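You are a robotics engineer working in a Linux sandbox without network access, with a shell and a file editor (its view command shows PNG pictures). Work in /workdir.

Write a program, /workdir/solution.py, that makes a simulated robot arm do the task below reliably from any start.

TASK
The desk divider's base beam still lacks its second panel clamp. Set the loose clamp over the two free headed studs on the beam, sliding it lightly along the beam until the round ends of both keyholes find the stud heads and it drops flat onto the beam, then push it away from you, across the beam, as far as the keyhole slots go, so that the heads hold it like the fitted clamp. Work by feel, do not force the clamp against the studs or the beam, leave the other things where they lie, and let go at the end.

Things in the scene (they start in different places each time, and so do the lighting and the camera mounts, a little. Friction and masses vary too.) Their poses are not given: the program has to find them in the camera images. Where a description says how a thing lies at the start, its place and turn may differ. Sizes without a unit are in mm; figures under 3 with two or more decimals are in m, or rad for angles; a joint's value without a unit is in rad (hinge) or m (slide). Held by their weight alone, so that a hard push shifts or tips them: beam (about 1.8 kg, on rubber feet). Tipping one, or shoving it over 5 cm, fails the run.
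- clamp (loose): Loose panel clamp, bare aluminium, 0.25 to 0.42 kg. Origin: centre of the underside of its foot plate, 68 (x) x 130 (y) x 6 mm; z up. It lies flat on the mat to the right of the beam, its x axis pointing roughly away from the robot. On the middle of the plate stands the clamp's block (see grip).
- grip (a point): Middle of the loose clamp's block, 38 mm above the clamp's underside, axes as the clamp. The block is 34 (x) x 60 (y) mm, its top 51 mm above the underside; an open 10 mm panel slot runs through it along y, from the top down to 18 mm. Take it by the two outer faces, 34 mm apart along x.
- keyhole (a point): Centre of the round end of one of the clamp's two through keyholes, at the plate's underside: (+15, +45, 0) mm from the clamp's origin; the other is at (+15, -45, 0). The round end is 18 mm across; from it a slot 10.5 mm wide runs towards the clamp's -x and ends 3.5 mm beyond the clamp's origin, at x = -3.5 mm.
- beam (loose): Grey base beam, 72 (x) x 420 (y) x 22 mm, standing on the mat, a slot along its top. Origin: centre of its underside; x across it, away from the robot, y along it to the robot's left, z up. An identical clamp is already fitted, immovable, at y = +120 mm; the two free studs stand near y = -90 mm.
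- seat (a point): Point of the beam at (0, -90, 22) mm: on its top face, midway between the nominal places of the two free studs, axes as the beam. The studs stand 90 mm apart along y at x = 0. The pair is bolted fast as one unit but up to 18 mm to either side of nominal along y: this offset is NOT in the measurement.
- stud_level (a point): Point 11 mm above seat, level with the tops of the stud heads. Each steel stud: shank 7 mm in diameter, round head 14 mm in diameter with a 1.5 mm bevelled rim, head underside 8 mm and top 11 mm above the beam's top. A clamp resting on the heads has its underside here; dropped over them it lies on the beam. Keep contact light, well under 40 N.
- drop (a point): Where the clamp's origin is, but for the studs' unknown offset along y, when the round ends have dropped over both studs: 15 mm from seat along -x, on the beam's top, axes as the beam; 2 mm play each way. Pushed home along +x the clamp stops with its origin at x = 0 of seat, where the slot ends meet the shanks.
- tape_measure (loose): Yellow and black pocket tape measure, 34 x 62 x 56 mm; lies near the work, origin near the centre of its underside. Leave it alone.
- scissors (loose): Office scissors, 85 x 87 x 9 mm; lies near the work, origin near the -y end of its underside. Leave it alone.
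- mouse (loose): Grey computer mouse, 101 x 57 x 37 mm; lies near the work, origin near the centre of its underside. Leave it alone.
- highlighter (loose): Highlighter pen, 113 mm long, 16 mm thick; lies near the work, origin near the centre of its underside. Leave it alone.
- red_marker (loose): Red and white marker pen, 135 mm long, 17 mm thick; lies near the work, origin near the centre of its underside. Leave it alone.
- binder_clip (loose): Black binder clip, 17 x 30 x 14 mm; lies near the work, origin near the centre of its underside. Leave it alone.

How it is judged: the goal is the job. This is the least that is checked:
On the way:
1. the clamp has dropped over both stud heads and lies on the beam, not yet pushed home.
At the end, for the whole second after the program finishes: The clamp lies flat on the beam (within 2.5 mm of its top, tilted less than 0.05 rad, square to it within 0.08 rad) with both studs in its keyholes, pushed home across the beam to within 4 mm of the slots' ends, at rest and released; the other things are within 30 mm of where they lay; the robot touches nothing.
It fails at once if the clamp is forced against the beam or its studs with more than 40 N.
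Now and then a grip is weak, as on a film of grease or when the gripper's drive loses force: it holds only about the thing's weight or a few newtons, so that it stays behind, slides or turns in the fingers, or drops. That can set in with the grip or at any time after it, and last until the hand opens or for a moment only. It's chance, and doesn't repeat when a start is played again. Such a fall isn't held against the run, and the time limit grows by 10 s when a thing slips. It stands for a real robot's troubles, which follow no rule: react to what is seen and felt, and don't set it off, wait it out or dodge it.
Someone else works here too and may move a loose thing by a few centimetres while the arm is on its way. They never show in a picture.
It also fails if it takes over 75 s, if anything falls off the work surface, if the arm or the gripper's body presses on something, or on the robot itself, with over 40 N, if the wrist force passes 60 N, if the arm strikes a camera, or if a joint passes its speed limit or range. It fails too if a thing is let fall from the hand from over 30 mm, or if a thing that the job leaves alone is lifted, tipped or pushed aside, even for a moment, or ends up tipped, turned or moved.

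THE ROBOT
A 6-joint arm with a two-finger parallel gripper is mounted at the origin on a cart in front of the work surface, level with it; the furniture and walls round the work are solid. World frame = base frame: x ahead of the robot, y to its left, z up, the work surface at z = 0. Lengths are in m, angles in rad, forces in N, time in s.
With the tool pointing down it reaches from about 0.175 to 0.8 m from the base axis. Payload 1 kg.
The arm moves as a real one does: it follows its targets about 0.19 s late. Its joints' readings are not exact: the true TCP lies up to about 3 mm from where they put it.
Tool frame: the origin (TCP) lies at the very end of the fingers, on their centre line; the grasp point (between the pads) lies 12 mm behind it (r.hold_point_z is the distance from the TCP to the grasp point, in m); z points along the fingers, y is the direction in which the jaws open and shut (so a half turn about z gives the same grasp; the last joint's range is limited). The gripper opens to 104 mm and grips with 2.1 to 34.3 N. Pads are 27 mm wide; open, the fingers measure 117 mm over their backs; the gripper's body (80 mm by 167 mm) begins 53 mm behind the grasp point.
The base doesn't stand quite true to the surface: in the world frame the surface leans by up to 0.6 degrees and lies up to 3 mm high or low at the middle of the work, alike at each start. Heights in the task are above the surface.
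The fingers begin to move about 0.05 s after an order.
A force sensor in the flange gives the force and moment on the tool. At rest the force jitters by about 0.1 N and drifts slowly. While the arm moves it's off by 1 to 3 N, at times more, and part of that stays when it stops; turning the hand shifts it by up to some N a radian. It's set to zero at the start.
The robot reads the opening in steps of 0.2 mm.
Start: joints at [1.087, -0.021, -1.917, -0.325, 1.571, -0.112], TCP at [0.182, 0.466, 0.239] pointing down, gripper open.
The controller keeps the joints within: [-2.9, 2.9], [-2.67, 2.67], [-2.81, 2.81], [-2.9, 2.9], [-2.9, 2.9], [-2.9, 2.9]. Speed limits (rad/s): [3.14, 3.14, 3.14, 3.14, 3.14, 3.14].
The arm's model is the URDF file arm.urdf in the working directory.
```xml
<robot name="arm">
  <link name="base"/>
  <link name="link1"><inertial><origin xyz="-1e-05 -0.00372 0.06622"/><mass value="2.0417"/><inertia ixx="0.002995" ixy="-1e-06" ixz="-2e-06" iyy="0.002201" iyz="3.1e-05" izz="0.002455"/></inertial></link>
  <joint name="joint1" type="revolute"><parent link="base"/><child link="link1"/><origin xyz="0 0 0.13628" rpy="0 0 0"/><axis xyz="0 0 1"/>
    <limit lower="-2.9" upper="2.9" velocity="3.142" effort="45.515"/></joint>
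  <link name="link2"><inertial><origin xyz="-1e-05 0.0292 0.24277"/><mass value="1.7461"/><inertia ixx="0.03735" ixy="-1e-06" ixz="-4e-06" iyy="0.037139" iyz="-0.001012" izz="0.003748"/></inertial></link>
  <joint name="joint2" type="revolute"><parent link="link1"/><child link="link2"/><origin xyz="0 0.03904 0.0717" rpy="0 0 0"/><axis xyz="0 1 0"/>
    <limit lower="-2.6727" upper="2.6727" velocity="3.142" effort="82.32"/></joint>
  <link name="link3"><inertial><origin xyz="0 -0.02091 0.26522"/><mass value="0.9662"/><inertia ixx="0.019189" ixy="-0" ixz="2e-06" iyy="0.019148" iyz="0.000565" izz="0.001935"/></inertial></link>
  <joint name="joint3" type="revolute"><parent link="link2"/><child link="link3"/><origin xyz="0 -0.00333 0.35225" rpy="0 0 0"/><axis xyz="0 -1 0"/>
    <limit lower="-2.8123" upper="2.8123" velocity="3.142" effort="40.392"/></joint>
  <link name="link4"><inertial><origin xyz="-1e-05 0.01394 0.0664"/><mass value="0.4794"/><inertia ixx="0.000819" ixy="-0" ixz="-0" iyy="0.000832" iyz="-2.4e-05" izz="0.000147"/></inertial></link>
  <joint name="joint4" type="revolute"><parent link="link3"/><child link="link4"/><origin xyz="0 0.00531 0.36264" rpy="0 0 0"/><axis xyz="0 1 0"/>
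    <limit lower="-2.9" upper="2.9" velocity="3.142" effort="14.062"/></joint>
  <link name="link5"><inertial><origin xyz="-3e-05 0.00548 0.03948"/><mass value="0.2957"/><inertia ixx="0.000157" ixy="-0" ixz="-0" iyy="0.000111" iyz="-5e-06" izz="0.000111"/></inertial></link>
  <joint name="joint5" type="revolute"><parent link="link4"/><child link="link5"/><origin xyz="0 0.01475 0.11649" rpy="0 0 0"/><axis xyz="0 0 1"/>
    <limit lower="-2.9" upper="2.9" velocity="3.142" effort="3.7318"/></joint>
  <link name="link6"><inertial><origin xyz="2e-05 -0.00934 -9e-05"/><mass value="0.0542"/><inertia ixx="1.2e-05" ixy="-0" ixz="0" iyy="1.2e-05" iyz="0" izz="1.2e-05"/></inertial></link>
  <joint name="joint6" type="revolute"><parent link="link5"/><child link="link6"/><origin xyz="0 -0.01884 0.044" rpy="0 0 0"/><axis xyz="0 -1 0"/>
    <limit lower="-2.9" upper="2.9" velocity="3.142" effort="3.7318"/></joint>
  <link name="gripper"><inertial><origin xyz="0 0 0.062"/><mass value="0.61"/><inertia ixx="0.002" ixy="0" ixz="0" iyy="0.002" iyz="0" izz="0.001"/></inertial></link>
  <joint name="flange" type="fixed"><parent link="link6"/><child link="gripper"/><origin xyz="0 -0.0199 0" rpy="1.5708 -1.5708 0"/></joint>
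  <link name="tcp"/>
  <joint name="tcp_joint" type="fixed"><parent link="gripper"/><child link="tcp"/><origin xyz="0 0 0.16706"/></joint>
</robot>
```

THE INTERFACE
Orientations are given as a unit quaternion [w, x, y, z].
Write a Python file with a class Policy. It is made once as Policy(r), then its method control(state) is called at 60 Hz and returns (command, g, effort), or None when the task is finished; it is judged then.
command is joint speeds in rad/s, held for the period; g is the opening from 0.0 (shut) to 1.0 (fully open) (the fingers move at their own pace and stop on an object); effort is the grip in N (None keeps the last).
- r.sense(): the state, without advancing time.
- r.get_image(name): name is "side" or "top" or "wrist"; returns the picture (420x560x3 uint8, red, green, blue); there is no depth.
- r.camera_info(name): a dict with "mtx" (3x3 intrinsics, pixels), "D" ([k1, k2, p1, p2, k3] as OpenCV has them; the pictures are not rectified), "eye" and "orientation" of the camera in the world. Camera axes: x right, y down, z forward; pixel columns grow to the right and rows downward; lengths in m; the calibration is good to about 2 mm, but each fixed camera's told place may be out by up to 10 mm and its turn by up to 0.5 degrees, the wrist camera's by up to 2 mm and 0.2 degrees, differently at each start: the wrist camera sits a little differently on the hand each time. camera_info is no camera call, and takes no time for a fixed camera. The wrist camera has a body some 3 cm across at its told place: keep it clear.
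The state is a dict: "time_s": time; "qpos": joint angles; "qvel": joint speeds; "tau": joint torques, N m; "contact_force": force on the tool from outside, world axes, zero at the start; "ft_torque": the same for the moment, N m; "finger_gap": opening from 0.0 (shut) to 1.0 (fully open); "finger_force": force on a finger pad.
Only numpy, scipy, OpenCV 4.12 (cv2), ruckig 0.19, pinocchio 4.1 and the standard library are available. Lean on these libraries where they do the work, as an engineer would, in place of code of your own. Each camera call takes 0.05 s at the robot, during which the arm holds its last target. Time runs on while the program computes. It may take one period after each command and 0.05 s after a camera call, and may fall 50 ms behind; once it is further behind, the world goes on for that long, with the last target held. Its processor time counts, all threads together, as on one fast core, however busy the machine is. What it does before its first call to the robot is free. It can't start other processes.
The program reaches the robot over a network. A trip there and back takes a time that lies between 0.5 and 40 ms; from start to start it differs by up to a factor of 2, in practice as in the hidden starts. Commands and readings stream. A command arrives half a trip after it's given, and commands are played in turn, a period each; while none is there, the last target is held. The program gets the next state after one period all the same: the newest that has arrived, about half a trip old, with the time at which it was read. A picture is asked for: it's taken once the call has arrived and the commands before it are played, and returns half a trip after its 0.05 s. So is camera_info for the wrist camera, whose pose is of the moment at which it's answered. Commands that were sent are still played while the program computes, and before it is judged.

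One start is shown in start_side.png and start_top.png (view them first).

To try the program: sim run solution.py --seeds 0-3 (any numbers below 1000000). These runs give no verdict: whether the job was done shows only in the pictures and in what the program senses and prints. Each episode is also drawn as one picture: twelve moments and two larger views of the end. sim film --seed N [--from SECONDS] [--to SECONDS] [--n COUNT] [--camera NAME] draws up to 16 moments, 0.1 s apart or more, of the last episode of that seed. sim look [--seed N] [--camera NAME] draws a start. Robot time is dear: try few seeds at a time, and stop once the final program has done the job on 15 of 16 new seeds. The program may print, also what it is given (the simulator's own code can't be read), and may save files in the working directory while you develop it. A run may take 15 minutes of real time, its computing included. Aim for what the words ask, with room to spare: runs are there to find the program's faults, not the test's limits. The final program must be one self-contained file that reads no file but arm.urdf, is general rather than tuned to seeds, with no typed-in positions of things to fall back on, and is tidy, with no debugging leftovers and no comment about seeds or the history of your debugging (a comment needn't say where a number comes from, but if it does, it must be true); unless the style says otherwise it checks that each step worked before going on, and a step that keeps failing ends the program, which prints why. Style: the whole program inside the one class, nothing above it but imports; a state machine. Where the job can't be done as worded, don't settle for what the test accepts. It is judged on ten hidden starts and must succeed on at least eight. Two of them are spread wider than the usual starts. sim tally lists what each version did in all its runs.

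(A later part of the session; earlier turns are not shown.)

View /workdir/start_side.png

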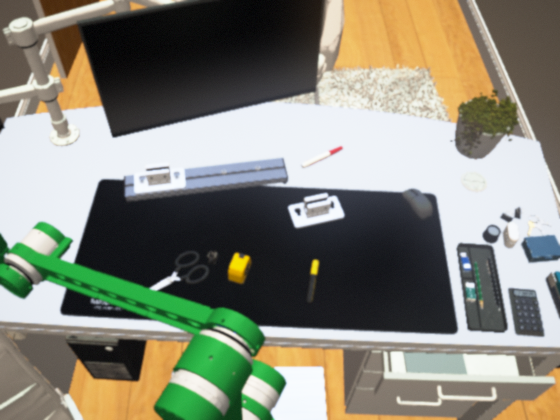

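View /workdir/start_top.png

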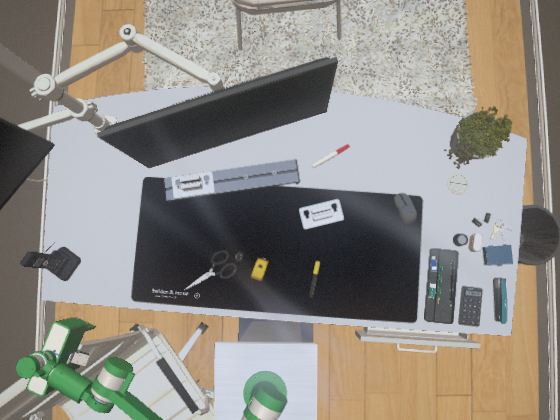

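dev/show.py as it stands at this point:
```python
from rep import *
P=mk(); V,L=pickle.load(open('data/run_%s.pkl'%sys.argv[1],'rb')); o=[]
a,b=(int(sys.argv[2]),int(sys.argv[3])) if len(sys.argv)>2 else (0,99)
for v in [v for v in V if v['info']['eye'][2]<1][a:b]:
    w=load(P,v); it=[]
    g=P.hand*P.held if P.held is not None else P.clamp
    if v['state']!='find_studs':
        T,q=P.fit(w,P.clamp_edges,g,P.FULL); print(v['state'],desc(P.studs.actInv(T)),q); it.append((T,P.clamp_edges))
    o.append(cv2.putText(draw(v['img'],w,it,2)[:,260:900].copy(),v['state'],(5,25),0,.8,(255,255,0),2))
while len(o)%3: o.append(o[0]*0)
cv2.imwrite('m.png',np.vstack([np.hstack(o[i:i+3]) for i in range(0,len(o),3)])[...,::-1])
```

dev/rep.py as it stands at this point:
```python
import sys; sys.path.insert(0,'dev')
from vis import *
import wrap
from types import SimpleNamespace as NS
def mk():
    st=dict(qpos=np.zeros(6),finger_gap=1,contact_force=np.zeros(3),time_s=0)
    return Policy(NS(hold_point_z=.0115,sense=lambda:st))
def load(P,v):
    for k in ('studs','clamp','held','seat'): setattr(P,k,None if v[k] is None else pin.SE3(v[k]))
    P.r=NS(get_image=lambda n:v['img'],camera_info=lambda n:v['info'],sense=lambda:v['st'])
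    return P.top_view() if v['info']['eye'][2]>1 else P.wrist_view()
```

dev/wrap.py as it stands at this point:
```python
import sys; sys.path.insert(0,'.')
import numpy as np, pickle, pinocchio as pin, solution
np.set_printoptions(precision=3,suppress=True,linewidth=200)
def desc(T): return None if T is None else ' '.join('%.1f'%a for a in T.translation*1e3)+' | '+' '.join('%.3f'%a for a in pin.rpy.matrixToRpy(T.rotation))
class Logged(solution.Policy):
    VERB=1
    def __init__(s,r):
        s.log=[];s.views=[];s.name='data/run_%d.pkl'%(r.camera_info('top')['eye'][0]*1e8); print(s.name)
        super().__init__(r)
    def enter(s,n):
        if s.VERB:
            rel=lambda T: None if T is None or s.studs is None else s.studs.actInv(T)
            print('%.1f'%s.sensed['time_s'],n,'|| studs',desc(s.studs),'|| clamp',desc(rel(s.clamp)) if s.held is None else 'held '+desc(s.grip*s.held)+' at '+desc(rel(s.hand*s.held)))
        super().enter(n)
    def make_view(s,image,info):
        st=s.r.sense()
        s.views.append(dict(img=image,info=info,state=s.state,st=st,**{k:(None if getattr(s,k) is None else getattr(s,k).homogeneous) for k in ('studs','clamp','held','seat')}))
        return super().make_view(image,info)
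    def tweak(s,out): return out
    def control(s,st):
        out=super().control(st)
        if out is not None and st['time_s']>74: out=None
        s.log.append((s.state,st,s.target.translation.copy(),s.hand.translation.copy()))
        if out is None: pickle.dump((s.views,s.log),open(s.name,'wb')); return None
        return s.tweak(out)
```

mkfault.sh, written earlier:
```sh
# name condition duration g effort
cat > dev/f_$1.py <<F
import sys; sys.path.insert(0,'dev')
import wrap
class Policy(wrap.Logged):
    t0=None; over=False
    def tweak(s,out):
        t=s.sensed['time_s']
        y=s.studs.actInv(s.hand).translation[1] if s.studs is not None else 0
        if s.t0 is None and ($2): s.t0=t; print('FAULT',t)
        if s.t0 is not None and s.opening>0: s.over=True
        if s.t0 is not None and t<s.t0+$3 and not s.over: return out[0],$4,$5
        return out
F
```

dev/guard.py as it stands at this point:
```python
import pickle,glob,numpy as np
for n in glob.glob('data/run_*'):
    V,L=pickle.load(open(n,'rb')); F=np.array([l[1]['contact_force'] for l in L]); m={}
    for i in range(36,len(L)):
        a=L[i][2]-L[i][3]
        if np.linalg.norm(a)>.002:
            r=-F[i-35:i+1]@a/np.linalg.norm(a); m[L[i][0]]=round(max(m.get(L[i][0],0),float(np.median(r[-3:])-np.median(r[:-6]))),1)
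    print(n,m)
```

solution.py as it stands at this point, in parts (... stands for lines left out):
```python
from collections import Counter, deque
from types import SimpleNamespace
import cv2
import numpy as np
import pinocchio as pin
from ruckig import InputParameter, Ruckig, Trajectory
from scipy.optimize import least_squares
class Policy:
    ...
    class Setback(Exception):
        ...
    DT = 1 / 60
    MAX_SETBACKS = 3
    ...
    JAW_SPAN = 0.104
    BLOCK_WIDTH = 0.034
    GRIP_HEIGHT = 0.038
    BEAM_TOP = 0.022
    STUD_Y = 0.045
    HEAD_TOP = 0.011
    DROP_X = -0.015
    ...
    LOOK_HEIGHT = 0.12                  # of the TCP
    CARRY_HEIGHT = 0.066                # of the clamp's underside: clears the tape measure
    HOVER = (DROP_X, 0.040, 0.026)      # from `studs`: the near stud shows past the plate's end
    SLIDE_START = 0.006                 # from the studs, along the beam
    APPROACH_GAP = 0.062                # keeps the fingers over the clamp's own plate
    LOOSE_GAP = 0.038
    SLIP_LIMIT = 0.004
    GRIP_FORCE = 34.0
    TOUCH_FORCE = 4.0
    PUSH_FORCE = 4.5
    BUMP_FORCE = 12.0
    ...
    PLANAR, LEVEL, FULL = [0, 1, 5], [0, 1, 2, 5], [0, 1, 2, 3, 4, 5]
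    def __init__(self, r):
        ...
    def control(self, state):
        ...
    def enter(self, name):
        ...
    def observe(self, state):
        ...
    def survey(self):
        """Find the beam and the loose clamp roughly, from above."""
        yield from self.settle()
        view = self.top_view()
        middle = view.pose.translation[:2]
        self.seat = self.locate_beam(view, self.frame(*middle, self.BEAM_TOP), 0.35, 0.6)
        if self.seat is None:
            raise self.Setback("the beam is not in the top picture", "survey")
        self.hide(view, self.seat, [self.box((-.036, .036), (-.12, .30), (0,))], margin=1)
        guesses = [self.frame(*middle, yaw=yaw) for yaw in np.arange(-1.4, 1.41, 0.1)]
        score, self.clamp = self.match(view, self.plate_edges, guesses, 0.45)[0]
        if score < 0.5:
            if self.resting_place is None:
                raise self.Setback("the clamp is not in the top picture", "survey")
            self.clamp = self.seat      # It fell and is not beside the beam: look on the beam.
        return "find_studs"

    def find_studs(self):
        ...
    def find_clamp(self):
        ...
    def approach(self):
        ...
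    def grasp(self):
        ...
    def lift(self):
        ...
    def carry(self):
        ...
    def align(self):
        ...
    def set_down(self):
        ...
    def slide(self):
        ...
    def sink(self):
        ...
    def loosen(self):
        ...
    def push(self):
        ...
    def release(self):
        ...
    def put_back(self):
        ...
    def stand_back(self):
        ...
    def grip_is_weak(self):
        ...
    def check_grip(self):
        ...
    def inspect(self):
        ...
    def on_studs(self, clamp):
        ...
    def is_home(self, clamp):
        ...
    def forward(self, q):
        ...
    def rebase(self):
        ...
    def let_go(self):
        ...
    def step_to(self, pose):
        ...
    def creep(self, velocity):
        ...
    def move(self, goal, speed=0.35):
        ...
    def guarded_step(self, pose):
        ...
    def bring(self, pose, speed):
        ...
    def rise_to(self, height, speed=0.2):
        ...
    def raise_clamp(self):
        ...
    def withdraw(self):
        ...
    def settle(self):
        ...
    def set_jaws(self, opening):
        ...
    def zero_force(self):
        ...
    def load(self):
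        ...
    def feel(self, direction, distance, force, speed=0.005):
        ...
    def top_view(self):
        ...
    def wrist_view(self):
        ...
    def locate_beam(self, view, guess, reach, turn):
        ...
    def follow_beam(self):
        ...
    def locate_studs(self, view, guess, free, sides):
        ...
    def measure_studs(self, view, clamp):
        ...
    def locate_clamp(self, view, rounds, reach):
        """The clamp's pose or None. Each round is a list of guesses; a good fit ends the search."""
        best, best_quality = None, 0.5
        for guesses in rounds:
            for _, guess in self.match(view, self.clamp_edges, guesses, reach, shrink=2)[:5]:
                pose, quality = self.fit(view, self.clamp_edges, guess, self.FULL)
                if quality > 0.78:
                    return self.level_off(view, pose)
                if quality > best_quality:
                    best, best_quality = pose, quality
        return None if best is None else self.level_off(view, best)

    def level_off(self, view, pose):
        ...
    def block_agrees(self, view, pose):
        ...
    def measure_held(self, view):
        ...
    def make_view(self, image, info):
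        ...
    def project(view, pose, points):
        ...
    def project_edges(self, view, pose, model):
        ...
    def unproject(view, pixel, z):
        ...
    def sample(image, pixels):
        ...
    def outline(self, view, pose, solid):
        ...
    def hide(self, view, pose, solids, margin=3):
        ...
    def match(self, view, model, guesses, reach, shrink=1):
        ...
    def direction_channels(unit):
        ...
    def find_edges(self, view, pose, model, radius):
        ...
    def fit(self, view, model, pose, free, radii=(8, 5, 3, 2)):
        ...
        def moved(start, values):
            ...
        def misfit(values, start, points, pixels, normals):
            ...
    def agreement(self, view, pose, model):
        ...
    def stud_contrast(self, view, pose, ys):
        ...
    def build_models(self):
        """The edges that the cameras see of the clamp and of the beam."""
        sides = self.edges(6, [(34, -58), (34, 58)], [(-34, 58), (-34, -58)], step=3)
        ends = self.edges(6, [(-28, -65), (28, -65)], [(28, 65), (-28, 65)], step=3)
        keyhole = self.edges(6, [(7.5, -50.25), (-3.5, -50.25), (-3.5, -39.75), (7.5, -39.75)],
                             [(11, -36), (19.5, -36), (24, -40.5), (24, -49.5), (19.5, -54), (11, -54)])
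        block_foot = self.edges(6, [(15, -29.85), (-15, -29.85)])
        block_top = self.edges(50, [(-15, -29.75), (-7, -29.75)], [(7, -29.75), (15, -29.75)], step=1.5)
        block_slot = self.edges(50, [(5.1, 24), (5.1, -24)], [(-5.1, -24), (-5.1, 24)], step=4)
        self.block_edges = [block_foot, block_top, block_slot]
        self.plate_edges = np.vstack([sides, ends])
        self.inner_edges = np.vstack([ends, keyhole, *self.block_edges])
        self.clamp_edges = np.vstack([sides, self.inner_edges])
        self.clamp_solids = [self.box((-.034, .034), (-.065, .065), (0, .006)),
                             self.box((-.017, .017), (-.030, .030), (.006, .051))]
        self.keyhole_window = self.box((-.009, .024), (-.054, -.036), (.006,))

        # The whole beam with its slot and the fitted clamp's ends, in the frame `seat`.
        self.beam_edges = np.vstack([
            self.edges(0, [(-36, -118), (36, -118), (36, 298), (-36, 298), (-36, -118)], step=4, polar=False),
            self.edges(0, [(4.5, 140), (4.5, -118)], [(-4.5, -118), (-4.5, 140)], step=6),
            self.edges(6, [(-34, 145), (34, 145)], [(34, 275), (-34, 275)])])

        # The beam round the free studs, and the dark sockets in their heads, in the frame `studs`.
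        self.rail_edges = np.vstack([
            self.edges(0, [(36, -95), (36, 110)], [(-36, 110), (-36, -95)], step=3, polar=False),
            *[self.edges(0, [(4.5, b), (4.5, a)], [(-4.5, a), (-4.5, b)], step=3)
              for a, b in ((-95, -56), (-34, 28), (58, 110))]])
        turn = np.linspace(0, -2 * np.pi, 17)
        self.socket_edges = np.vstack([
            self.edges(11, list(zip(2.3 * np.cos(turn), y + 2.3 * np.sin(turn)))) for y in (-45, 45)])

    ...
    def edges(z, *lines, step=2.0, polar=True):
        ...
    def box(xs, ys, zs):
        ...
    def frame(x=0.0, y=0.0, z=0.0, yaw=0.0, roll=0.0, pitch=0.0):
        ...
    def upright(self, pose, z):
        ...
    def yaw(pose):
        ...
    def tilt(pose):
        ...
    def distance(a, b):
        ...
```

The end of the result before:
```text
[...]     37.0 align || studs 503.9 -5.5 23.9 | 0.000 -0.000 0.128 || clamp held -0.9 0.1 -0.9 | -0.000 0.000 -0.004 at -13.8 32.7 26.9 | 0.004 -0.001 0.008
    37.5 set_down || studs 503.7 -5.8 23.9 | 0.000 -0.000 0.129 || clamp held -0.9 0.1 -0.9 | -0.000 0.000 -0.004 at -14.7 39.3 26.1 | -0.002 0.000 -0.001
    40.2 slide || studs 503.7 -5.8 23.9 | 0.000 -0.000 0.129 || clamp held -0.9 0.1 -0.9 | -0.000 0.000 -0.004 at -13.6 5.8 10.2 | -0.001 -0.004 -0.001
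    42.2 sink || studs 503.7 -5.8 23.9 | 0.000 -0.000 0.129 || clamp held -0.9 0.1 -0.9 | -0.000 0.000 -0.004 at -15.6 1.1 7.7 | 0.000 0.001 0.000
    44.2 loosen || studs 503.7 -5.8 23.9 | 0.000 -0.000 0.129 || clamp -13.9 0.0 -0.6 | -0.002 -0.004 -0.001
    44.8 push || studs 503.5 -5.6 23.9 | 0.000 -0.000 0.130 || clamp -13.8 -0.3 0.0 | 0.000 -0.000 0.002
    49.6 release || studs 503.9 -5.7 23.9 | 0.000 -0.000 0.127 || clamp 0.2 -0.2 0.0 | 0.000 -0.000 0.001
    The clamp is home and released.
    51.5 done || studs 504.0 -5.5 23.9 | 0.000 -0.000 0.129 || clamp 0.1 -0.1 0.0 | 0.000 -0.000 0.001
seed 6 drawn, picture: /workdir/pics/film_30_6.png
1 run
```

```bash
cd /workdir; python3 dev/show.py 42676073 4 10; cp m.png m2.png; sim film --seed 5 --from 15.2 --to 22 --n 12 --camera wrist
```

View /workdir/m2.png

```text
carry [ 143.826 -328.106   41.451    0.003    0.005    0.17 ] 0.9136690647482014
find_clamp [  64.007 -265.207  -22.074    0.005    0.001    0.924] 0.8
approach [  63.655 -265.062  -22.747    0.007    0.003    0.923] 0.88
lift [  63.369 -265.444   41.739    0.01     0.006    0.923] 0.8776978417266187
carry [  -0.639 -201.154   45.064    0.008    0.005    0.003] 1.0
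picture: /workdir/pics/part_1_5.png
```

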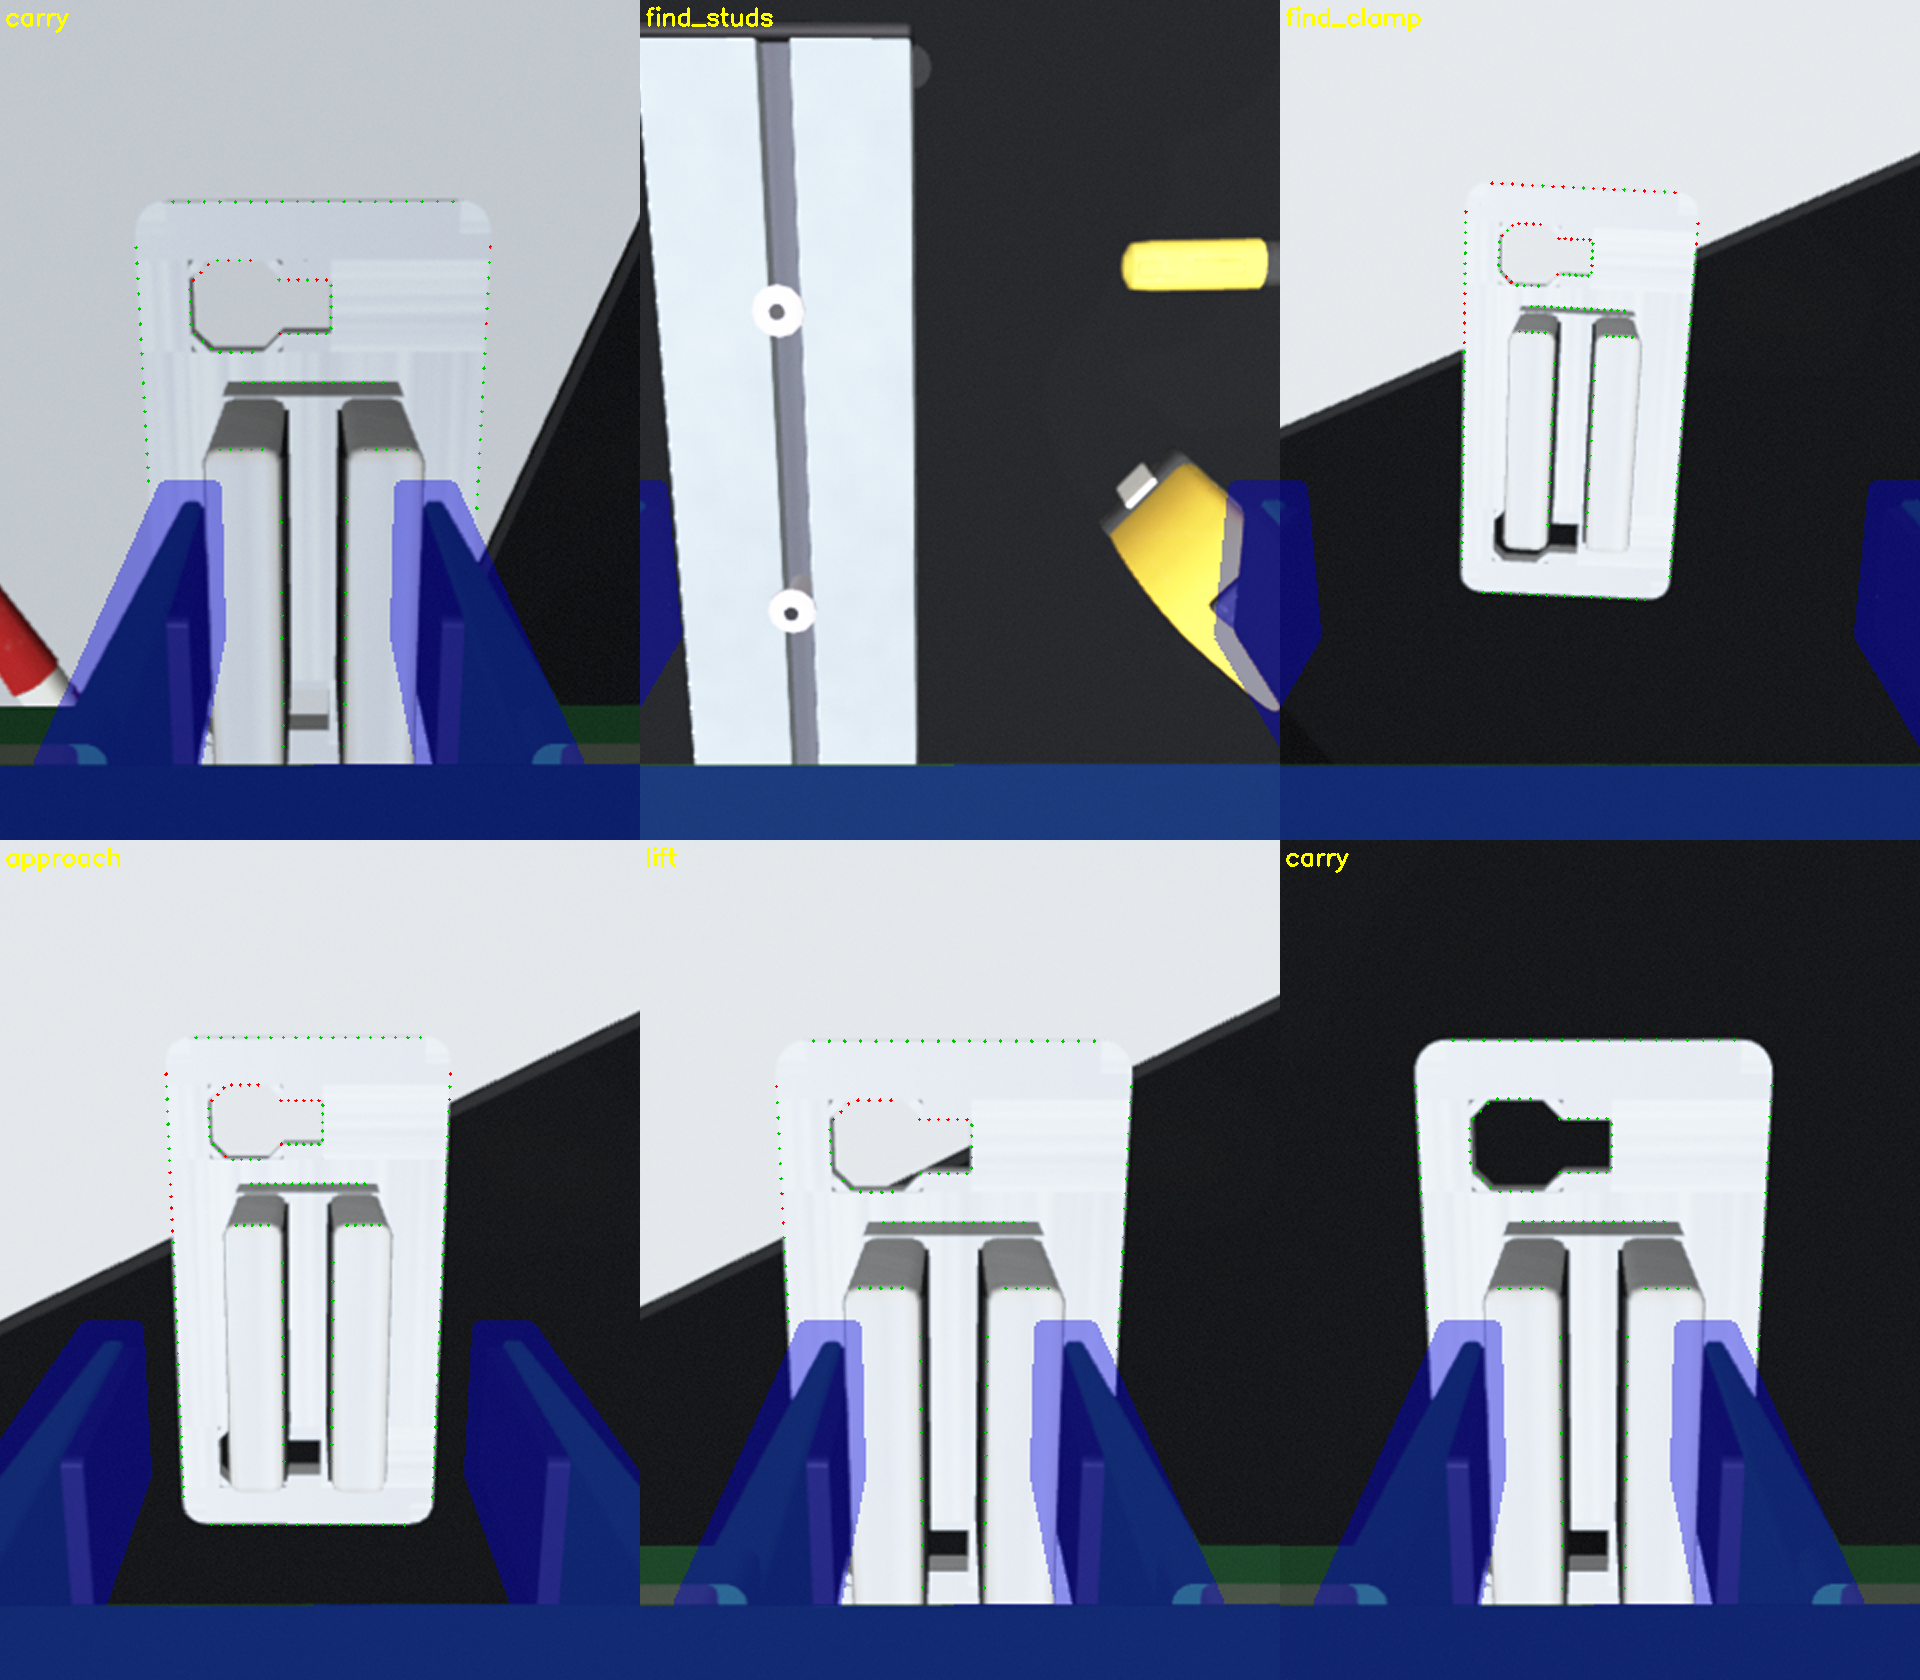

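```bash
cd /workdir; cat > dev/t2.py <<'E'
from rep import *
P=mk(); o=[]
V,L=pickle.load(open('data/run_42676073.pkl','rb'))
E=P.edges
kh=np.vstack([E(6,[(15+9*np.cos(a),y+9*np.sin(a)) for a in np.linspace(2.2,-2.2,9)],[(6,y-5.25),(-3.5,y-5.25),(-3.5,y+5.25),(6,y+5.25)],step=4) for y in(-45,45)])
S=[(v['img'],v['info']) for v in V if v['state']=='survey']+[pickle.load(open(f'data/fix{i}.pkl','rb'))['top'] for i in (1,5,11,15)]
S.append((cv2.imread('start_top.png')[...,::-1],pickle.load(open(f'data/fix0.pkl','rb'))['top'][1]))
for img,c in S:
  r=''
  for m in (P.plate_edges,np.vstack([P.plate_edges,kh])):
    view=P.make_view(img,c); mid=view.pose.translation[:2]; seat=P.locate_beam(view,P.frame(*mid,.022),.35,.6)
    P.hide(view, seat, [P.box((-.036, .036), (-.12, .30), (0,))], margin=1)
    G=[P.frame(*mid, yaw=yaw) for yaw in np.arange(-1.4, 1.41, 0.1)]
    s,k=P.match(view,m,G,.45)[0]; P.hide(view,k,P.clamp_solids); r+='%.2f %.2f | '%(s,P.match(view,m,G,.45)[0][0])
  print(r)
for n in ('42676073','42063978'):
 V,L=pickle.load(open(f'data/run_{n}.pkl','rb')); ref=pin.SE3(V[-1]['studs'])
 for v in [v for v in V if v['info']['eye'][2]<1 and v['state'] in('find_studs','align','loosen','push','release')][-5:]:
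  for line in (-1,-.045,0):
    w=load(P,v); cl=None if v['state']=='find_studs' else P.hand*P.held if P.held is not None else P.clamp
    keep=np.zeros((420,560),'u1'); cv2.fillConvexPoly(keep,P.outline(w,ref,P.box((-.0355,.0355),(-.12,.15),(0,-.02))),1)
    if cl is not None:
        for s in P.clamp_solids: cv2.fillConvexPoly(keep,P.outline(w,cl,s*.98),1)
    desk=np.zeros((420,560),'u1'); cv2.fillConvexPoly(desk,P.outline(w,ref,np.array([[line+.03,-.15,-.022],[line-.03,.15,-.022],[.25,.15,-.022],[.25,-.15,-.022]])) if line>-1 else np.array([[0,0],[560,0],[560,420],[0,420]]),1)
    beam=np.median(P.sample(w.grey,P.project(w,ref,P.box([.02],np.linspace(-.095,-.075,5),[0]))[None]))
    m=(keep==0)&(desk==1); w.grey[m]=np.maximum(w.grey[m],min(beam+25,250)+np.random.randn(m.sum())*1.5)
    if cl is None: T=P.locate_studs(w,P.seat,P.LEVEL,(-1,1)); print(v['state'],line,None if T is None else desc(ref.actInv(T)))
    else:
        k=P.locate_clamp(w,[[cl]],.012); ok=P.measure_studs(w,k); print(v['state'],line,ok,desc(ref.actInv(P.studs)),desc(P.studs.actInv(k)))
    if n=='42063978' and line==-.045: o.append(w.grey.astype('u1'))
cv2.imwrite('m.png',np.hstack(o[:3]))
E
python3 dev/t2.py
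bash dev/mkfault.sh slide "s.state=='slide'" 30 0.335 34
bash dev/mkfault.sh studs "s.state=='carry' and y>-0.045" 0.25 0.45 34
sim run dev/f_slide.py --seeds 7 | cut -c1-170;  sim run dev/f_studs.py --seeds 8 | cut -c1-170
```

```text
0.99 0.59 | 0.95 0.48 | 
0.72 0.59 | 0.66 0.48 | 
0.99 0.59 | 0.96 0.47 | 
0.99 0.59 | 0.96 0.48 | 
0.99 0.62 | 0.96 0.48 | 
0.99 0.59 | 0.96 0.46 | 
0.98 0.63 | 0.95 0.48 | 
find_studs -1 [-0.654 -0.656  2.74   0.    -0.     0.   ]
find_studs -0.045 [-0.243 -0.163  1.105  0.    -0.     0.001]
find_studs 0 [ 0.012  0.16   0.099  0.    -0.     0.001]
align -1 True [-0.224 -0.057  0.     0.    -0.     0.002] [-14.73   39.21   26.489   0.      0.     -0.   ]
align -0.045 True [-0.225 -0.057  0.     0.    -0.     0.002] [-14.731  39.209  26.496   0.      0.     -0.   ]
align 0 True [-0.224 -0.058  0.     0.    -0.     0.002] [-14.732  39.21   26.496   0.      0.     -0.   ]
loosen -1 True [ 0.007  0.101  0.     0.     0.    -0.001] [-14.216  -0.367   0.      0.     -0.      0.005]
loosen -0.045 True [ 0.003  0.102  0.     0.     0.    -0.001] [-14.217  -0.382   0.      0.     -0.      0.006]
loosen 0 True [ 0.001  0.102  0.     0.     0.    -0.001] [-14.215  -0.382   0.      0.     -0.      0.006]
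push -1 True [ 0.048 -0.     0.     0.     0.    -0.001] [ 0.152 -0.153  0.     0.    -0.     0.002]
push -0.045 True [-0.072 -0.002  0.     0.    -0.     0.002] [ 0.273 -0.152  0.     0.     0.    -0.001]
push 0 True [-0.075 -0.001  0.     0.    -0.     0.002] [ 0.277 -0.154  0.     0.     0.    -0.001]
release -1 True [ 0.08   0.156  0.     0.    -0.     0.001] [ 0.147 -0.134  0.     0.    -0.     0.001]
release -0.045 True [ 0.103  0.159  0.     0.    -0.     0.002] [ 0.124 -0.137  0.     0.    -0.     0.   ]
release 0 True [ 0.127  0.157  0.     0.    -0.     0.001] [ 0.1   -0.135  0.     0.    -0.     0.001]
seed 7: ran (37.64 s, 2.02 s of it while the program computed)
  peaks (forces smoothed over 0.04 s; joint_speed as a share of its limit): {'wrist_N': 7.36, 'joint_speed': 0.42}
  printed:
    data/run_44282437.pkl
    0.0 survey || studs None || clamp None
    0.2 find_studs || studs None || clamp None
    4.5 find_clamp || studs 584.8 -20.3 22.3 | 0.000 0.000 -0.085 || clamp -119.3 -359.5 -22.3 | 0.000 -0.000 0.685
    6.7 approach || studs 584.8 -20.3 22.3 | 0.000 0.000 -0.085 || clamp -119.4 -355.5 -20.1 | 0.000 -0.000 0.700
    9.5 grasp || studs 584.8 -20.3 22.3 | 0.000 0.000 -0.085 || clamp -119.5 -355.3 -20.5 | 0.000 -0.000 0.700
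    9.8 lift || studs 584.8 -20.3 22.3 | 0.000 0.000 -0.085 || clamp held 0.0 0.0 0.0 | 0.000 -0.000 0.000 at -119.4 -355.3 -20.5 | -0.000 0.001 0.699
    In 'lift' the clamp has left the fingers; going on with 'find_clamp'.
    10.4 find_clamp || studs 584.8 -20.3 22.3 | 0.000 0.000 -0.085 || clamp -119.9 -354.5 2.7 | 0.003 -0.000 0.700
    12.2 approach || studs 584.8 -20.3 22.3 | 0.000 0.000 -0.085 || clamp -119.5 -355.0 -19.9 | 0.000 -0.000 0.703
    14.9 grasp || studs 584.8 -20.3 22.3 | 0.000 0.000 -0.085 || clamp -119.6 -355.0 -20.7 | 0.000 -0.000 0.703
    15.3 lift || studs 584.8 -20.3 22.3 | 0.000 0.000 -0.085 || clamp held 0.0 0.0 0.0 | 0.000 -0.000 0.000 at -119.5 -355.0 -20.6 | -0.000 0.001 0.702
    16.8 carry || studs 584.8 -20.3 22.3 | 0.000 0.000 -0.085 || clamp held 0.2 0.0 -0.4 | -0.000 0.000 -0.001 at -119.3 -354.7 43.1 | 0.000 -0.000 0.701
    20.6 align || studs 584.8 -20.3 22.3 | 0.000 0.000 -0.085 || clamp held 0.2 0.0 -0.4 | -0.000 0.000 -0.001 at -13.9 33.8 28.2 | 0.004 -0.002 0.008
    21.2 set_down || studs 584.9 -20.5 22.3 | 0.000 0.000 -0.084 || clamp held 0.2 0.0 -0.4 | -0.000 0.000 -0.001 at -14.9 39.1 26.0 | -0.001 -0.000 -0.002
    23.6 slide || studs 584.9 -20.5 22.3 | 0.000 0.000 -0.084 || clamp held 0.2 0.0 -0.4 | -0.000 0.000 -0.001 at -13.7 6.2 11.1 | -0.001 -0.005 -0.000
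    FAULT 23.575
    27.3 sink || studs 584.9 -20.5 22.3 | 0.000 0.000 -0.084 || clamp held 0.2 0.0 -0.4 | -0.000 0.000 -0.001 at -14.8 -6.0 8.6 | -0.001 -0.000 -0.002
    29.5 loosen || studs 584.9 -20.5 22.3 | 0.000 0.000 -0.084 || clamp -15.0 -4.8 -2.0 | 0.000 -0.000 0.001
    30.2 push || studs 584.8 -20.5 22.3 | 0.000 0.000 -0.084 || clamp -14.9 -0.7 0.0 | 0.000 -0.000 0.001
    34.3 release || studs 584.7 -20.6 22.3 | 0.000 0.000 -0.086 || clamp 0.2 -0.6 0.0 | 0.000 -0.000 0.003
    The clamp is home and released.
    36.2 done || studs 585.0 -20.6 22.3 | 0.000 0.000 -0.085 || clamp 0.2 -0.6 0.0 | 0.000 -0.000 0.001
seed 7 drawn, picture: /workdir/pics/film_31_7.png
1 run
seed 8: ran (29.02 s, 2.78 s of it while the program computed)
  peaks (forces smoothed over 0.04 s; joint_speed as a share of its limit): {'wrist_N': 8.36, 'joint_speed': 0.28}; upsets: ['clamp was moved 16 mm at 5.3 s']
  printed:
    data/run_42076644.pkl
    0.0 survey || studs None || clamp None
    0.2 find_studs || studs None || clamp None
    4.3 find_clamp || studs 523.4 -41.5 22.1 | 0.000 -0.000 0.117 || clamp -101.3 -291.0 -22.1 | 0.000 0.000 -0.717
    6.4 approach || studs 523.4 -41.5 22.1 | 0.000 -0.000 0.117 || clamp -88.6 -272.1 -20.3 | 0.000 0.000 -0.699
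    9.2 grasp || studs 523.4 -41.5 22.1 | 0.000 -0.000 0.117 || clamp -88.4 -271.7 -20.8 | 0.000 0.000 -0.699
    9.6 lift || studs 523.4 -41.5 22.1 | 0.000 -0.000 0.117 || clamp held 0.0 0.0 0.0 | 0.000 -0.000 0.000 at -88.4 -271.8 -20.7 | 0.000 -0.000 -0.699
    11.1 carry || studs 523.4 -41.5 22.1 | 0.000 -0.000 0.117 || clamp held 0.3 -0.1 -0.0 | -0.000 -0.000 -0.003 at -88.2 -272.1 43.7 | 0.000 0.000 -0.702
    FAULT 14.3833
    14.8 align || studs 523.4 -41.5 22.1 | 0.000 -0.000 0.117 || clamp held 0.3 -0.1 -0.0 | -0.000 -0.000 -0.003 at -11.9 31.9 28.4 | 0.002 -0.005 0.006
    In 'align' the clamp has left the fingers; going on with 'find_clamp'.
    14.8 find_clamp || studs 523.4 -41.5 22.1 | 0.000 -0.000 0.117 || clamp -13.1 36.9 27.5 | 0.002 -0.003 0.004
    17.2 approach || studs 523.4 -41.5 22.1 | 0.000 -0.000 0.117 || clamp -15.2 -0.7 0.0 | 0.000 0.000 -0.003
    20.8 loosen || studs 523.4 -41.5 22.1 | 0.000 -0.000 0.117 || clamp -15.2 -0.9 0.0 | 0.000 0.000 -0.002
    21.6 push || studs 523.4 -41.5 22.1 | 0.000 -0.000 0.117 || clamp -15.2 -0.9 0.0 | 0.000 0.000 -0.003
    25.7 release || studs 523.3 -41.1 22.1 | 0.000 -0.000 0.115 || clamp 0.2 -1.0 0.0 | 0.000 -0.000 0.001
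    The clamp is home and released.
    27.6 done || studs 523.5 -41.5 22.1 | 0.000 -0.000 0.117 || clamp 0.2 -1.0 0.0 | 0.000 0.000 -0.000
seed 8 drawn, picture: /workdir/pics/film_32_8.png
1 run
Traceback (most recent call last):
  File "/workdir/dev/t2.py", line 29, in <module>
    k=P.locate_clamp(w,[[cl]],.012); ok=P.measure_studs(w,k); print(v['state'],line,ok,desc(ref.actInv(P.studs)),desc(P.studs.actInv(k)))
                                        ~~~~~~~~~~~~~~~^^^^^
  File "/workdir/solution.py", line 504, in measure_studs
    self.hide(view, clamp, self.clamp_solids)
    ~~~~~~~~~^^^^^^^^^^^^^^^^^^^^^^^^^^^^^^^^
  File "/workdir/solution.py", line 589, in hide
    hull = self.outline(view, pose, solid)
  File "/workdir/solution.py", line 584, in outline
    return cv2.convexHull(self.project(view, pose, solid).round().astype(np.int32))
                          ~~~~~~~~~~~~^^^^^^^^^^^^^^^^^^^
  File "/workdir/solution.py", line 562, in project
    rel = view.pose.actInv(pose)
Boost.Python.ArgumentError: Python argument types in
    SE3.actInv(SE3, NoneType)
did not match C++ signature:
    actInv(pinocchio::SE3Tpl<double, 0> {lvalue} self, pinocchio::InertiaTpl<double, 0> inertia)
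    actInv(pinocchio::SE3Tpl<double, 0> {lvalue} self, pinocchio::ForceTpl<double, 0> force)
    actInv(pinocchio::SE3Tpl<double, 0> {lvalue} self, pinocchio::MotionTpl<double, 0> motion)
    actInv(pinocchio::SE3Tpl<double, 0> {lvalue} self, pinocchio::SE3Tpl<double, 0> M)
    actInv(pinocchio::SE3Tpl<double, 0> {lvalue} self, Eigen::Matrix<double, 3, 1, 0, 3, 1> point)
```

```bash
cd /workdir; python3 - <<'E'
s=open('solution.py').read()
def rep(a,b):
    global s
    assert s.count(a)==1,a
    s=s.replace(a,b)
rep('''        self.plate_edges = np.vstack([sides, ends])
''','''        far_keyhole = keyhole + [0, 2 * self.STUD_Y, 0, 0, 0, 0, 0]
        self.plate_edges = np.vstack([sides, ends, keyhole[::2], far_keyhole[::2]])
''')
rep("if score < 0.5:","if score < 0.52:")
open('solution.py','w').write(s)
E
sed -i 's/^for n in (.42676073.,.42063978.):/for n in ():/; s/^cv2.imwrite.*//' dev/t2.py; python3 dev/t2.py
cat > dev/f_roll.py <<'E'
import sys; sys.path.insert(0,'dev')
import wrap, numpy as np
class Policy(wrap.Logged):
    staged=False
    def set_down(s):
        if s.staged: return (yield from super().set_down())
        s.staged=True
        yield from s.bring(s.frame(-.016,.018,.026),.1); yield from s.settle(); s.let_go()
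        yield from s.set_jaws(.104)
        return 'find_clamp'
E
sim run dev/f_roll.py --seeds 9 | cut -c1-170
```

```text
0.95 0.47 | 0.93 0.43 | 
0.65 0.46 | 0.63 0.43 | 
0.95 0.46 | 0.94 0.43 | 
0.94 0.45 | 0.92 0.42 | 
0.95 0.46 | 0.93 0.43 | 
0.95 0.43 | 0.93 0.39 | 
0.95 0.47 | 0.93 0.44 | 
seed 9: ran (41.29 s, 2.21 s of it while the program computed)
  peaks (forces smoothed over 0.04 s; joint_speed as a share of its limit): {'wrist_N': 6.93, 'joint_speed': 0.35}; upsets: ['clamp was moved 22 mm at 5.2 s']
  printed:
    data/run_42000465.pkl
    0.0 survey || studs None || clamp None
    0.2 find_studs || studs None || clamp None
    4.3 find_clamp || studs 525.2 29.9 21.9 | 0.000 0.000 -0.116 || clamp 51.1 -258.9 -21.9 | 0.000 -0.000 0.116
    6.3 approach || studs 525.2 29.9 21.9 | 0.000 0.000 -0.116 || clamp 24.4 -273.8 -21.0 | 0.000 -0.000 0.091
    9.1 grasp || studs 525.2 29.9 21.9 | 0.000 0.000 -0.116 || clamp 24.2 -273.5 -21.3 | 0.000 -0.000 0.091
    9.5 lift || studs 525.2 29.9 21.9 | 0.000 0.000 -0.116 || clamp held 0.0 0.0 0.0 | 0.000 -0.000 0.000 at 24.7 -273.1 -21.0 | 0.001 -0.002 0.091
    11.1 carry || studs 525.2 29.9 21.9 | 0.000 0.000 -0.116 || clamp held -1.1 -0.1 0.2 | -0.000 -0.000 -0.001 at 23.6 -273.2 44.2 | 0.000 -0.000 0.090
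    14.4 align || studs 525.2 29.9 21.9 | 0.000 0.000 -0.116 || clamp held -1.1 -0.1 0.2 | -0.000 -0.000 -0.001 at -16.0 32.7 27.1 | 0.004 0.001 0.008
    15.1 set_down || studs 525.1 29.8 21.9 | 0.000 0.000 -0.116 || clamp held -1.1 -0.1 0.2 | -0.000 -0.000 -0.001 at -14.7 39.2 26.0 | -0.001 -0.000 -0.001
    16.8 find_clamp || studs 525.1 29.8 21.9 | 0.000 0.000 -0.116 || clamp -15.9 17.9 26.0 | -0.000 -0.000 -0.000
    18.1 approach || studs 525.1 29.8 21.9 | 0.000 0.000 -0.116 || clamp -81.9 16.8 -20.9 | 0.000 -0.000 0.029
    21.1 grasp || studs 525.1 29.8 21.9 | 0.000 0.000 -0.116 || clamp -82.4 16.9 -21.4 | 0.000 -0.000 0.031
    21.4 lift || studs 525.1 29.8 21.9 | 0.000 0.000 -0.116 || clamp held 0.0 0.0 0.0 | 0.000 -0.000 0.000 at -82.0 17.0 -21.1 | 0.000 -0.001 0.031
    23.4 carry || studs 525.1 29.8 21.9 | 0.000 0.000 -0.116 || clamp held -1.1 -0.1 0.0 | -0.000 -0.000 -0.003 at -83.1 17.0 44.1 | 0.000 -0.000 0.029
    26.0 align || studs 525.1 29.8 21.9 | 0.000 0.000 -0.116 || clamp held -1.1 -0.1 0.0 | -0.000 -0.000 -0.003 at -11.4 35.4 30.4 | 0.000 0.001 0.001
    26.5 set_down || studs 525.0 29.7 21.9 | 0.000 0.000 -0.115 || clamp held -1.1 -0.1 0.0 | -0.000 -0.000 -0.003 at -14.9 40.3 26.1 | -0.000 -0.000 0.001
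    28.8 slide || studs 525.0 29.7 21.9 | 0.000 0.000 -0.115 || clamp held -1.1 -0.1 0.0 | -0.000 -0.000 -0.003 at -13.8 6.2 11.9 | 0.000 -0.004 -0.002
    30.9 sink || studs 525.0 29.7 21.9 | 0.000 0.000 -0.115 || clamp held -1.1 -0.1 0.0 | -0.000 -0.000 -0.003 at -14.8 1.0 9.3 | -0.000 -0.001 0.002
    32.8 loosen || studs 525.0 29.7 21.9 | 0.000 0.000 -0.115 || clamp -13.9 -0.3 1.2 | 0.000 -0.004 0.000
    33.4 push || studs 525.2 29.9 21.9 | 0.000 0.000 -0.116 || clamp -13.9 -0.3 0.0 | 0.000 -0.000 0.001
    37.9 release || studs 524.9 29.5 21.9 | 0.000 0.000 -0.116 || clamp 0.4 -0.6 0.0 | 0.000 -0.000 0.001
    The clamp is home and released.
    39.8 done || studs 525.3 29.8 21.9 | 0.000 0.000 -0.116 || clamp 0.3 -0.5 0.0 | 0.000 -0.000 0.000
seed 9 drawn, picture: /workdir/pics/film_33_9.png
1 run
```

```bash
cd /workdir; cat > dev/t3.py <<'E'
from rep import *
P=mk()
for n in sorted(glob.glob('data/run_*'))[:6]:
 V,L=pickle.load(open(n,'rb')); v=[v for v in V if v['info']['eye'][2]<1][0]; w=load(P,v); P.studs=P.seat
 flat=[P.upright(P.seat,0)*P.frame(yaw=y) for y in np.arange(-.48,.5,.08)]
 fallen=[pose * P.frame(z=z, roll=roll, pitch=pitch) for pose in flat for z in (0.01, 0.028) for roll, pitch in ((0, 0), (0.17, 0), (-0.17, 0), (0, 0.3), (0, -0.3))]
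 T=P.locate_clamp(w,[flat,fallen],.07); print(None if T is None else (desc(T),P.agreement(w,T,P.clamp_edges),[P.agreement(w,T,e) for e in P.block_edges]))
E
python3 dev/t3.py; python3 - <<'E'
s=open('solution.py').read()
a='''                if quality > best_quality:
'''
assert s.count(a)==1
s=s.replace(a,'''                # The bare beam explains many of the clamp's edges, but not the top of its block.
                if quality > best_quality and self.agreement(view, pose, self.block_edges[1]) > 0.5:
''')
s=s.replace("self.block_edges[1]","self.block_top").replace("        block_top = self.edges(50, [(-15, -29.75), (-7, -29.75)], [(7, -29.75), (15, -29.75)], step=1.5)","        self.block_top = self.edges(50, [(-15, -29.75), (-7, -29.75)], [(7, -29.75), (15, -29.75)], step=1.5)").replace("[block_foot, block_top, block_slot]","[block_foot, self.block_top, block_slot]")
open('solution.py','w').write(s)
E
echo after; python3 dev/t3.py; awk 'length>110' solution.py; sed -n 108,345p solution.py
```

```text
(array([527.874,  70.49 ,  30.528,   0.   ,   0.026,  -0.116]), np.float64(0.535), [np.float64(0.0), np.float64(0.0), np.float64(0.4166666666666667)])
(array([560.479,  99.997,  28.238,   0.004,  -0.011,   0.141]), np.float64(0.55), [np.float64(0.0), np.float64(0.0), np.float64(0.375)])
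(array([516.09 ,   7.204,  25.934,   0.002,  -0.198,   0.117]), np.float64(0.5195530726256983), [np.float64(0.06666666666666667), np.float64(0.1), np.float64(0.4583333333333333)])
(array([495.992,  37.075,  30.793,  -0.001,  -0.021,   0.128]), np.float64(0.5232558139534884), [np.float64(0.06666666666666667), np.float64(0.2), np.float64(0.45)])
(array([557.72 ,  95.444,  30.04 ,   0.013,  -0.016,  -0.145]), np.float64(0.55), [np.float64(0.0), np.float64(0.0), np.float64(0.4166666666666667)])
(array([522.972,  62.883,  26.697,   0.001,  -0.158,  -0.131]), np.float64(0.51), [np.float64(0.13333333333333333), np.float64(0.0), np.float64(0.5)])
after
None
None
None
None
None
None
        self.sensed = state
        self.hand = self.forward(np.array(state["qpos"]))
        self.gap = state["finger_gap"] * self.JAW_SPAN
        self.forces.append(np.array(state["contact_force"]))
        self.trail.append(self.hand.translation.copy())

    # ------------------------------------------------------------------ states

    def survey(self):
        """Find the beam and the loose clamp roughly, from above."""
        yield from self.settle()
        view = self.top_view()
        middle = view.pose.translation[:2]
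        self.seat = self.locate_beam(view, self.frame(*middle, self.BEAM_TOP), 0.35, 0.6)
        if self.seat is None:
            raise self.Setback("the beam is not in the top picture", "survey")
        self.hide(view, self.seat, [self.box((-.036, .036), (-.12, .30), (0,))], margin=1)
        guesses = [self.frame(*middle, yaw=yaw) for yaw in np.arange(-1.4, 1.41, 0.1)]
        score, self.clamp = self.match(view, self.plate_edges, guesses, 0.45)[0]
        if score < 0.52:
            if self.resting_place is None:
                raise self.Setback("the clamp is not in the top picture", "survey")
            self.clamp = self.seat      # It fell and is not beside the beam: look on the beam.
        return "find_studs"

    def find_studs(self):
        """Look at the free studs from close by, keeping the hand on the robot's side of them."""
        height = self.LOOK_HEIGHT - self.BEAM_TOP - self.tcp_height
        yield from self.move(self.seat * self.frame(-0.045, -0.012, height) * self.grip)
        yield from self.settle()
        seat = self.locate_beam(self.top_view(), self.seat, 0.08, 0.24)
        if seat is None:
            raise self.Setback("the beam is gone from the top picture", "stand_back")
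        self.seat = seat
        studs = self.locate_studs(self.wrist_view(), seat, self.LEVEL, (-1, 1))
        self.rebase()
        if studs is None:
            raise self.Setback("the studs are not in the wrist picture", "find_studs")
        self.studs, self.studs_from_seat = studs, seat.actInv(studs)
        return "find_clamp"

    def find_clamp(self):
        """Look down on the place where the clamp was last known to be."""
        yield from self.withdraw()
        height = self.LOOK_HEIGHT - self.tcp_height
        yield from self.move(self.upright(self.clamp, height) * self.grip)
        yield from self.settle()
        view = self.wrist_view()
        flat = [self.upright(self.clamp, 0.0) * self.frame(yaw=yaw) for yaw in np.arange(-0.48, 0.5, 0.08)]
        fallen = [pose * self.frame(z=z, roll=roll, pitch=pitch) for pose in flat for z in (0.01, 0.028)
                  for roll, pitch in ((0, 0), (0.17, 0), (-0.17, 0), (0, 0.3), (0, -0.3))]
        clamp = self.locate_clamp(view, [flat, fallen], 0.07)
        if clamp is None:
            raise self.Setback("the clamp is not under the hand", "stand_back")
        self.clamp = clamp
        return "approach"

    def approach(self):
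        """Check from just above the block that the clamp has not moved, then go down round it."""
        yield from self.move(self.clamp * self.frame(z=0.042) * self.grip)
        self.opening = self.APPROACH_GAP
        yield from self.settle()
        clamp = self.locate_clamp(self.wrist_view(), [[self.clamp]], 0.006)
        if clamp is None or self.distance(clamp, self.clamp) > 0.006:
            raise self.Setback("the clamp has moved", "find_clamp")
        self.clamp = clamp
        if self.resting_place is None:
            self.resting_place = clamp
        yield from self.move(clamp * self.grip, speed=0.06)
        yield from self.settle()
        return "loosen" if self.on_studs(clamp) else "grasp"

    def grasp(self):
        """Shut the fingers on the block."""
        yield from self.set_jaws(0.0)
        if abs(self.gap - self.BLOCK_WIDTH) > 0.003:
            raise self.Setback("the fingers did not shut on the block", "find_clamp")
        if self.grip_is_weak():
            raise self.Setback("the fingers hardly press", "find_clamp")
        self.held, self.held_seen = self.grip.inverse(), False
        return "lift"

    def lift(self):
        """Raise the clamp and see that it came along."""
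        yield from self.raise_clamp()
        yield from self.check_grip()
        if self.grip_is_weak():
            raise self.Setback("the grip has gone weak", "put_back")
        return "carry"

    def carry(self):
        """Go to the beam's line and then along it, away from the things that lie about."""
        self.follow_beam()
        along = np.clip(self.studs.actInv(self.hand).translation[1], -0.2, self.HOVER[1])
        yield from self.bring(self.frame(0.0, along, self.CARRY_HEIGHT - self.BEAM_TOP), speed=0.25)
        yield from self.check_grip()
        self.follow_beam()
        yield from self.bring(self.frame(*self.HOVER), speed=0.25)
        return "align"

    def align(self):
        """Measure the held clamp and a stud in one picture, so that calibration errors cancel."""
        view = yield from self.check_grip()
        before = self.studs
        if not self.measure_studs(view, self.hand * self.held):
            raise self.Setback("the near stud is not in sight", "carry")
        if self.distance(before, self.studs) > 0.008:
            raise self.Setback("the beam has moved", "carry")
        return "set_down"

    def set_down(self):
        """Rest the clamp on the stud heads, a little along the beam from where it will drop."""
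        yield from self.bring(self.frame(self.DROP_X, self.SLIDE_START, self.HEAD_TOP + 0.004), speed=0.1)
        yield from self.check_grip()
        self.zero_force()
        touched = yield from self.feel(-self.studs.rotation[:, 2], 0.009, self.TOUCH_FORCE)
        return "slide" if touched else "sink"

    def slide(self):
        """Slide along the beam under light pressure until the clamp gives way downwards."""
        _, along, up = self.studs.rotation.T
        start = self.hand.translation.copy()
        while (start - self.hand.translation) @ up < 0.0025:
            load = self.load()
            slid = (start - self.target.translation) @ along
            if slid > 3 * self.SLIDE_START or abs(load @ along) > 2 * self.TOUCH_FORCE:
                yield from self.rise_to(self.hand.translation[2] + 0.015, speed=0.05)
                raise self.Setback("the keyholes did not find the heads", "carry")
            sinking = np.clip(0.0012 * (self.TOUCH_FORCE - load @ up), -0.005, 0.005)
            yield self.creep(-0.003 * along - sinking * up)
        return "sink"

    def sink(self):
        """Let the clamp down over the heads until the beam bears it."""
        height = self.studs.actInv(self.hand * self.held).translation[2]
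        yield from self.feel(-self.studs.rotation[:, 2], height + 0.003, self.TOUCH_FORCE)
        self.let_go()
        return "loosen"

    def loosen(self):
        """Ease the fingers, so that the clamp settles by its own weight, and see how it lies."""
        yield from self.set_jaws(self.LOOSE_GAP)
        yield from self.inspect()
        if not self.on_studs(self.clamp):
            yield from self.move(self.upright(self.clamp, self.clamp.translation[2]) * self.grip, speed=0.03)
            yield from self.settle()
            raise self.Setback("the clamp has not dropped over both studs", "grasp")
        return "push"

    def push(self):
        """Push the block across the beam with the near finger until the slot ends stop it."""
        across = self.studs.rotation[:, 0]
        way = -self.studs.actInv(self.hand * self.grip.inverse()).translation[0]
        play = (self.gap - self.BLOCK_WIDTH) / 2
        self.zero_force()
        stopped = yield from self.feel(across, way + play - 0.004, self.PUSH_FORCE, speed=0.007)
        if not stopped:
            yield from self.feel(across, 0.008, self.PUSH_FORCE, speed=0.003)
        yield from self.move(self.frame(*(-play * across)) * self.target, speed=0.02)
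        pushed = (self.hand.translation - self.clamp.translation) @ across - play
        self.clamp = self.frame(*(pushed * across)) * self.clamp
        yield from self.inspect()
        if not self.is_home(self.clamp):
            raise self.Setback("the clamp did not reach the slot ends", "loosen")
        return "release"

    def release(self):
        """Open, draw back, and check that the clamp has stayed home."""
        yield from self.set_jaws(self.APPROACH_GAP)
        yield from self.move(self.clamp * self.frame(x=-0.005, z=0.045) * self.grip, speed=0.1)
        yield from self.inspect()
        if not self.is_home(self.clamp):
            raise self.Setback("the clamp has not stayed home", "find_clamp")
        print("The clamp is home and released.")
        return "done"

    def put_back(self):
        """Set the clamp down where it lay at first, to take it afresh."""
        yield from self.raise_clamp()
        for height in (self.CARRY_HEIGHT, 0.03):
            above = self.frame(z=height) * self.resting_place
            yield from self.move(above * self.held.inverse(), speed=0.2)
        yield from self.settle()
        self.zero_force()
        yield from self.feel(np.array([0.0, 0.0, -1.0]), 0.034, self.TOUCH_FORCE, speed=0.018)
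        self.let_go()
        return "find_clamp"

    def stand_back(self):
        """Clear the top camera's view."""
        yield from self.withdraw()
        yield from self.move(self.park)
        return "survey"

    # ------------------------------------------------------------------ checks

    def grip_is_weak(self):
        return self.sensed["finger_force"] < 0.4 * self.GRIP_FORCE

    def check_grip(self):
        """Stop, and make sure that the clamp still sits as it was taken; returns the picture."""
        yield from self.settle()
        view = self.wrist_view()
        self.measure_held(view)
        if self.distance(self.held, self.grip.inverse()) > self.SLIP_LIMIT:
            raise self.Setback("the clamp has slipped in the fingers", "put_back")
        return view

    def inspect(self):
        """Measure the clamp and the studs again, when the clamp lies on the beam."""
        yield from self.settle()
        view = self.wrist_view()
        perched = [self.clamp * self.frame(z=z, roll=roll, pitch=pitch) for z in (0, 0.006, 0.012)
                   for roll in (-0.1, 0, 0.1) for pitch in (-0.15, 0, 0.15)]
        clamp = self.locate_clamp(view, [[self.clamp], perched], 0.012)
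        if clamp is None:
            raise self.Setback("the clamp is not seen on the beam", "find_clamp")
        self.clamp = clamp
        self.measure_studs(view, clamp)

    def on_studs(self, clamp):
        """Whether the clamp lies flat on the beam with the studs in its keyholes."""
        rel = self.studs.actInv(clamp)
        x, y, z = rel.translation
        return (self.DROP_X - 0.004 < x < 0.004 and abs(y) < 0.004 and abs(z) < 0.005
                and self.tilt(rel) < 0.05 and abs(self.yaw(rel)) < 0.06)

    def is_home(self, clamp):
        return self.on_studs(clamp) and self.studs.actInv(clamp).translation[0] > -0.002

    # ------------------------------------------------------------------ motion and touch

    def forward(self, q):
        pin.framesForwardKinematics(self.arm, self.arm_data, q)
        return self.arm_data.oMf[self.tcp].copy()

    def rebase(self):
        """Take the resting joints' readings for their targets, which removes a steady offset."""
```

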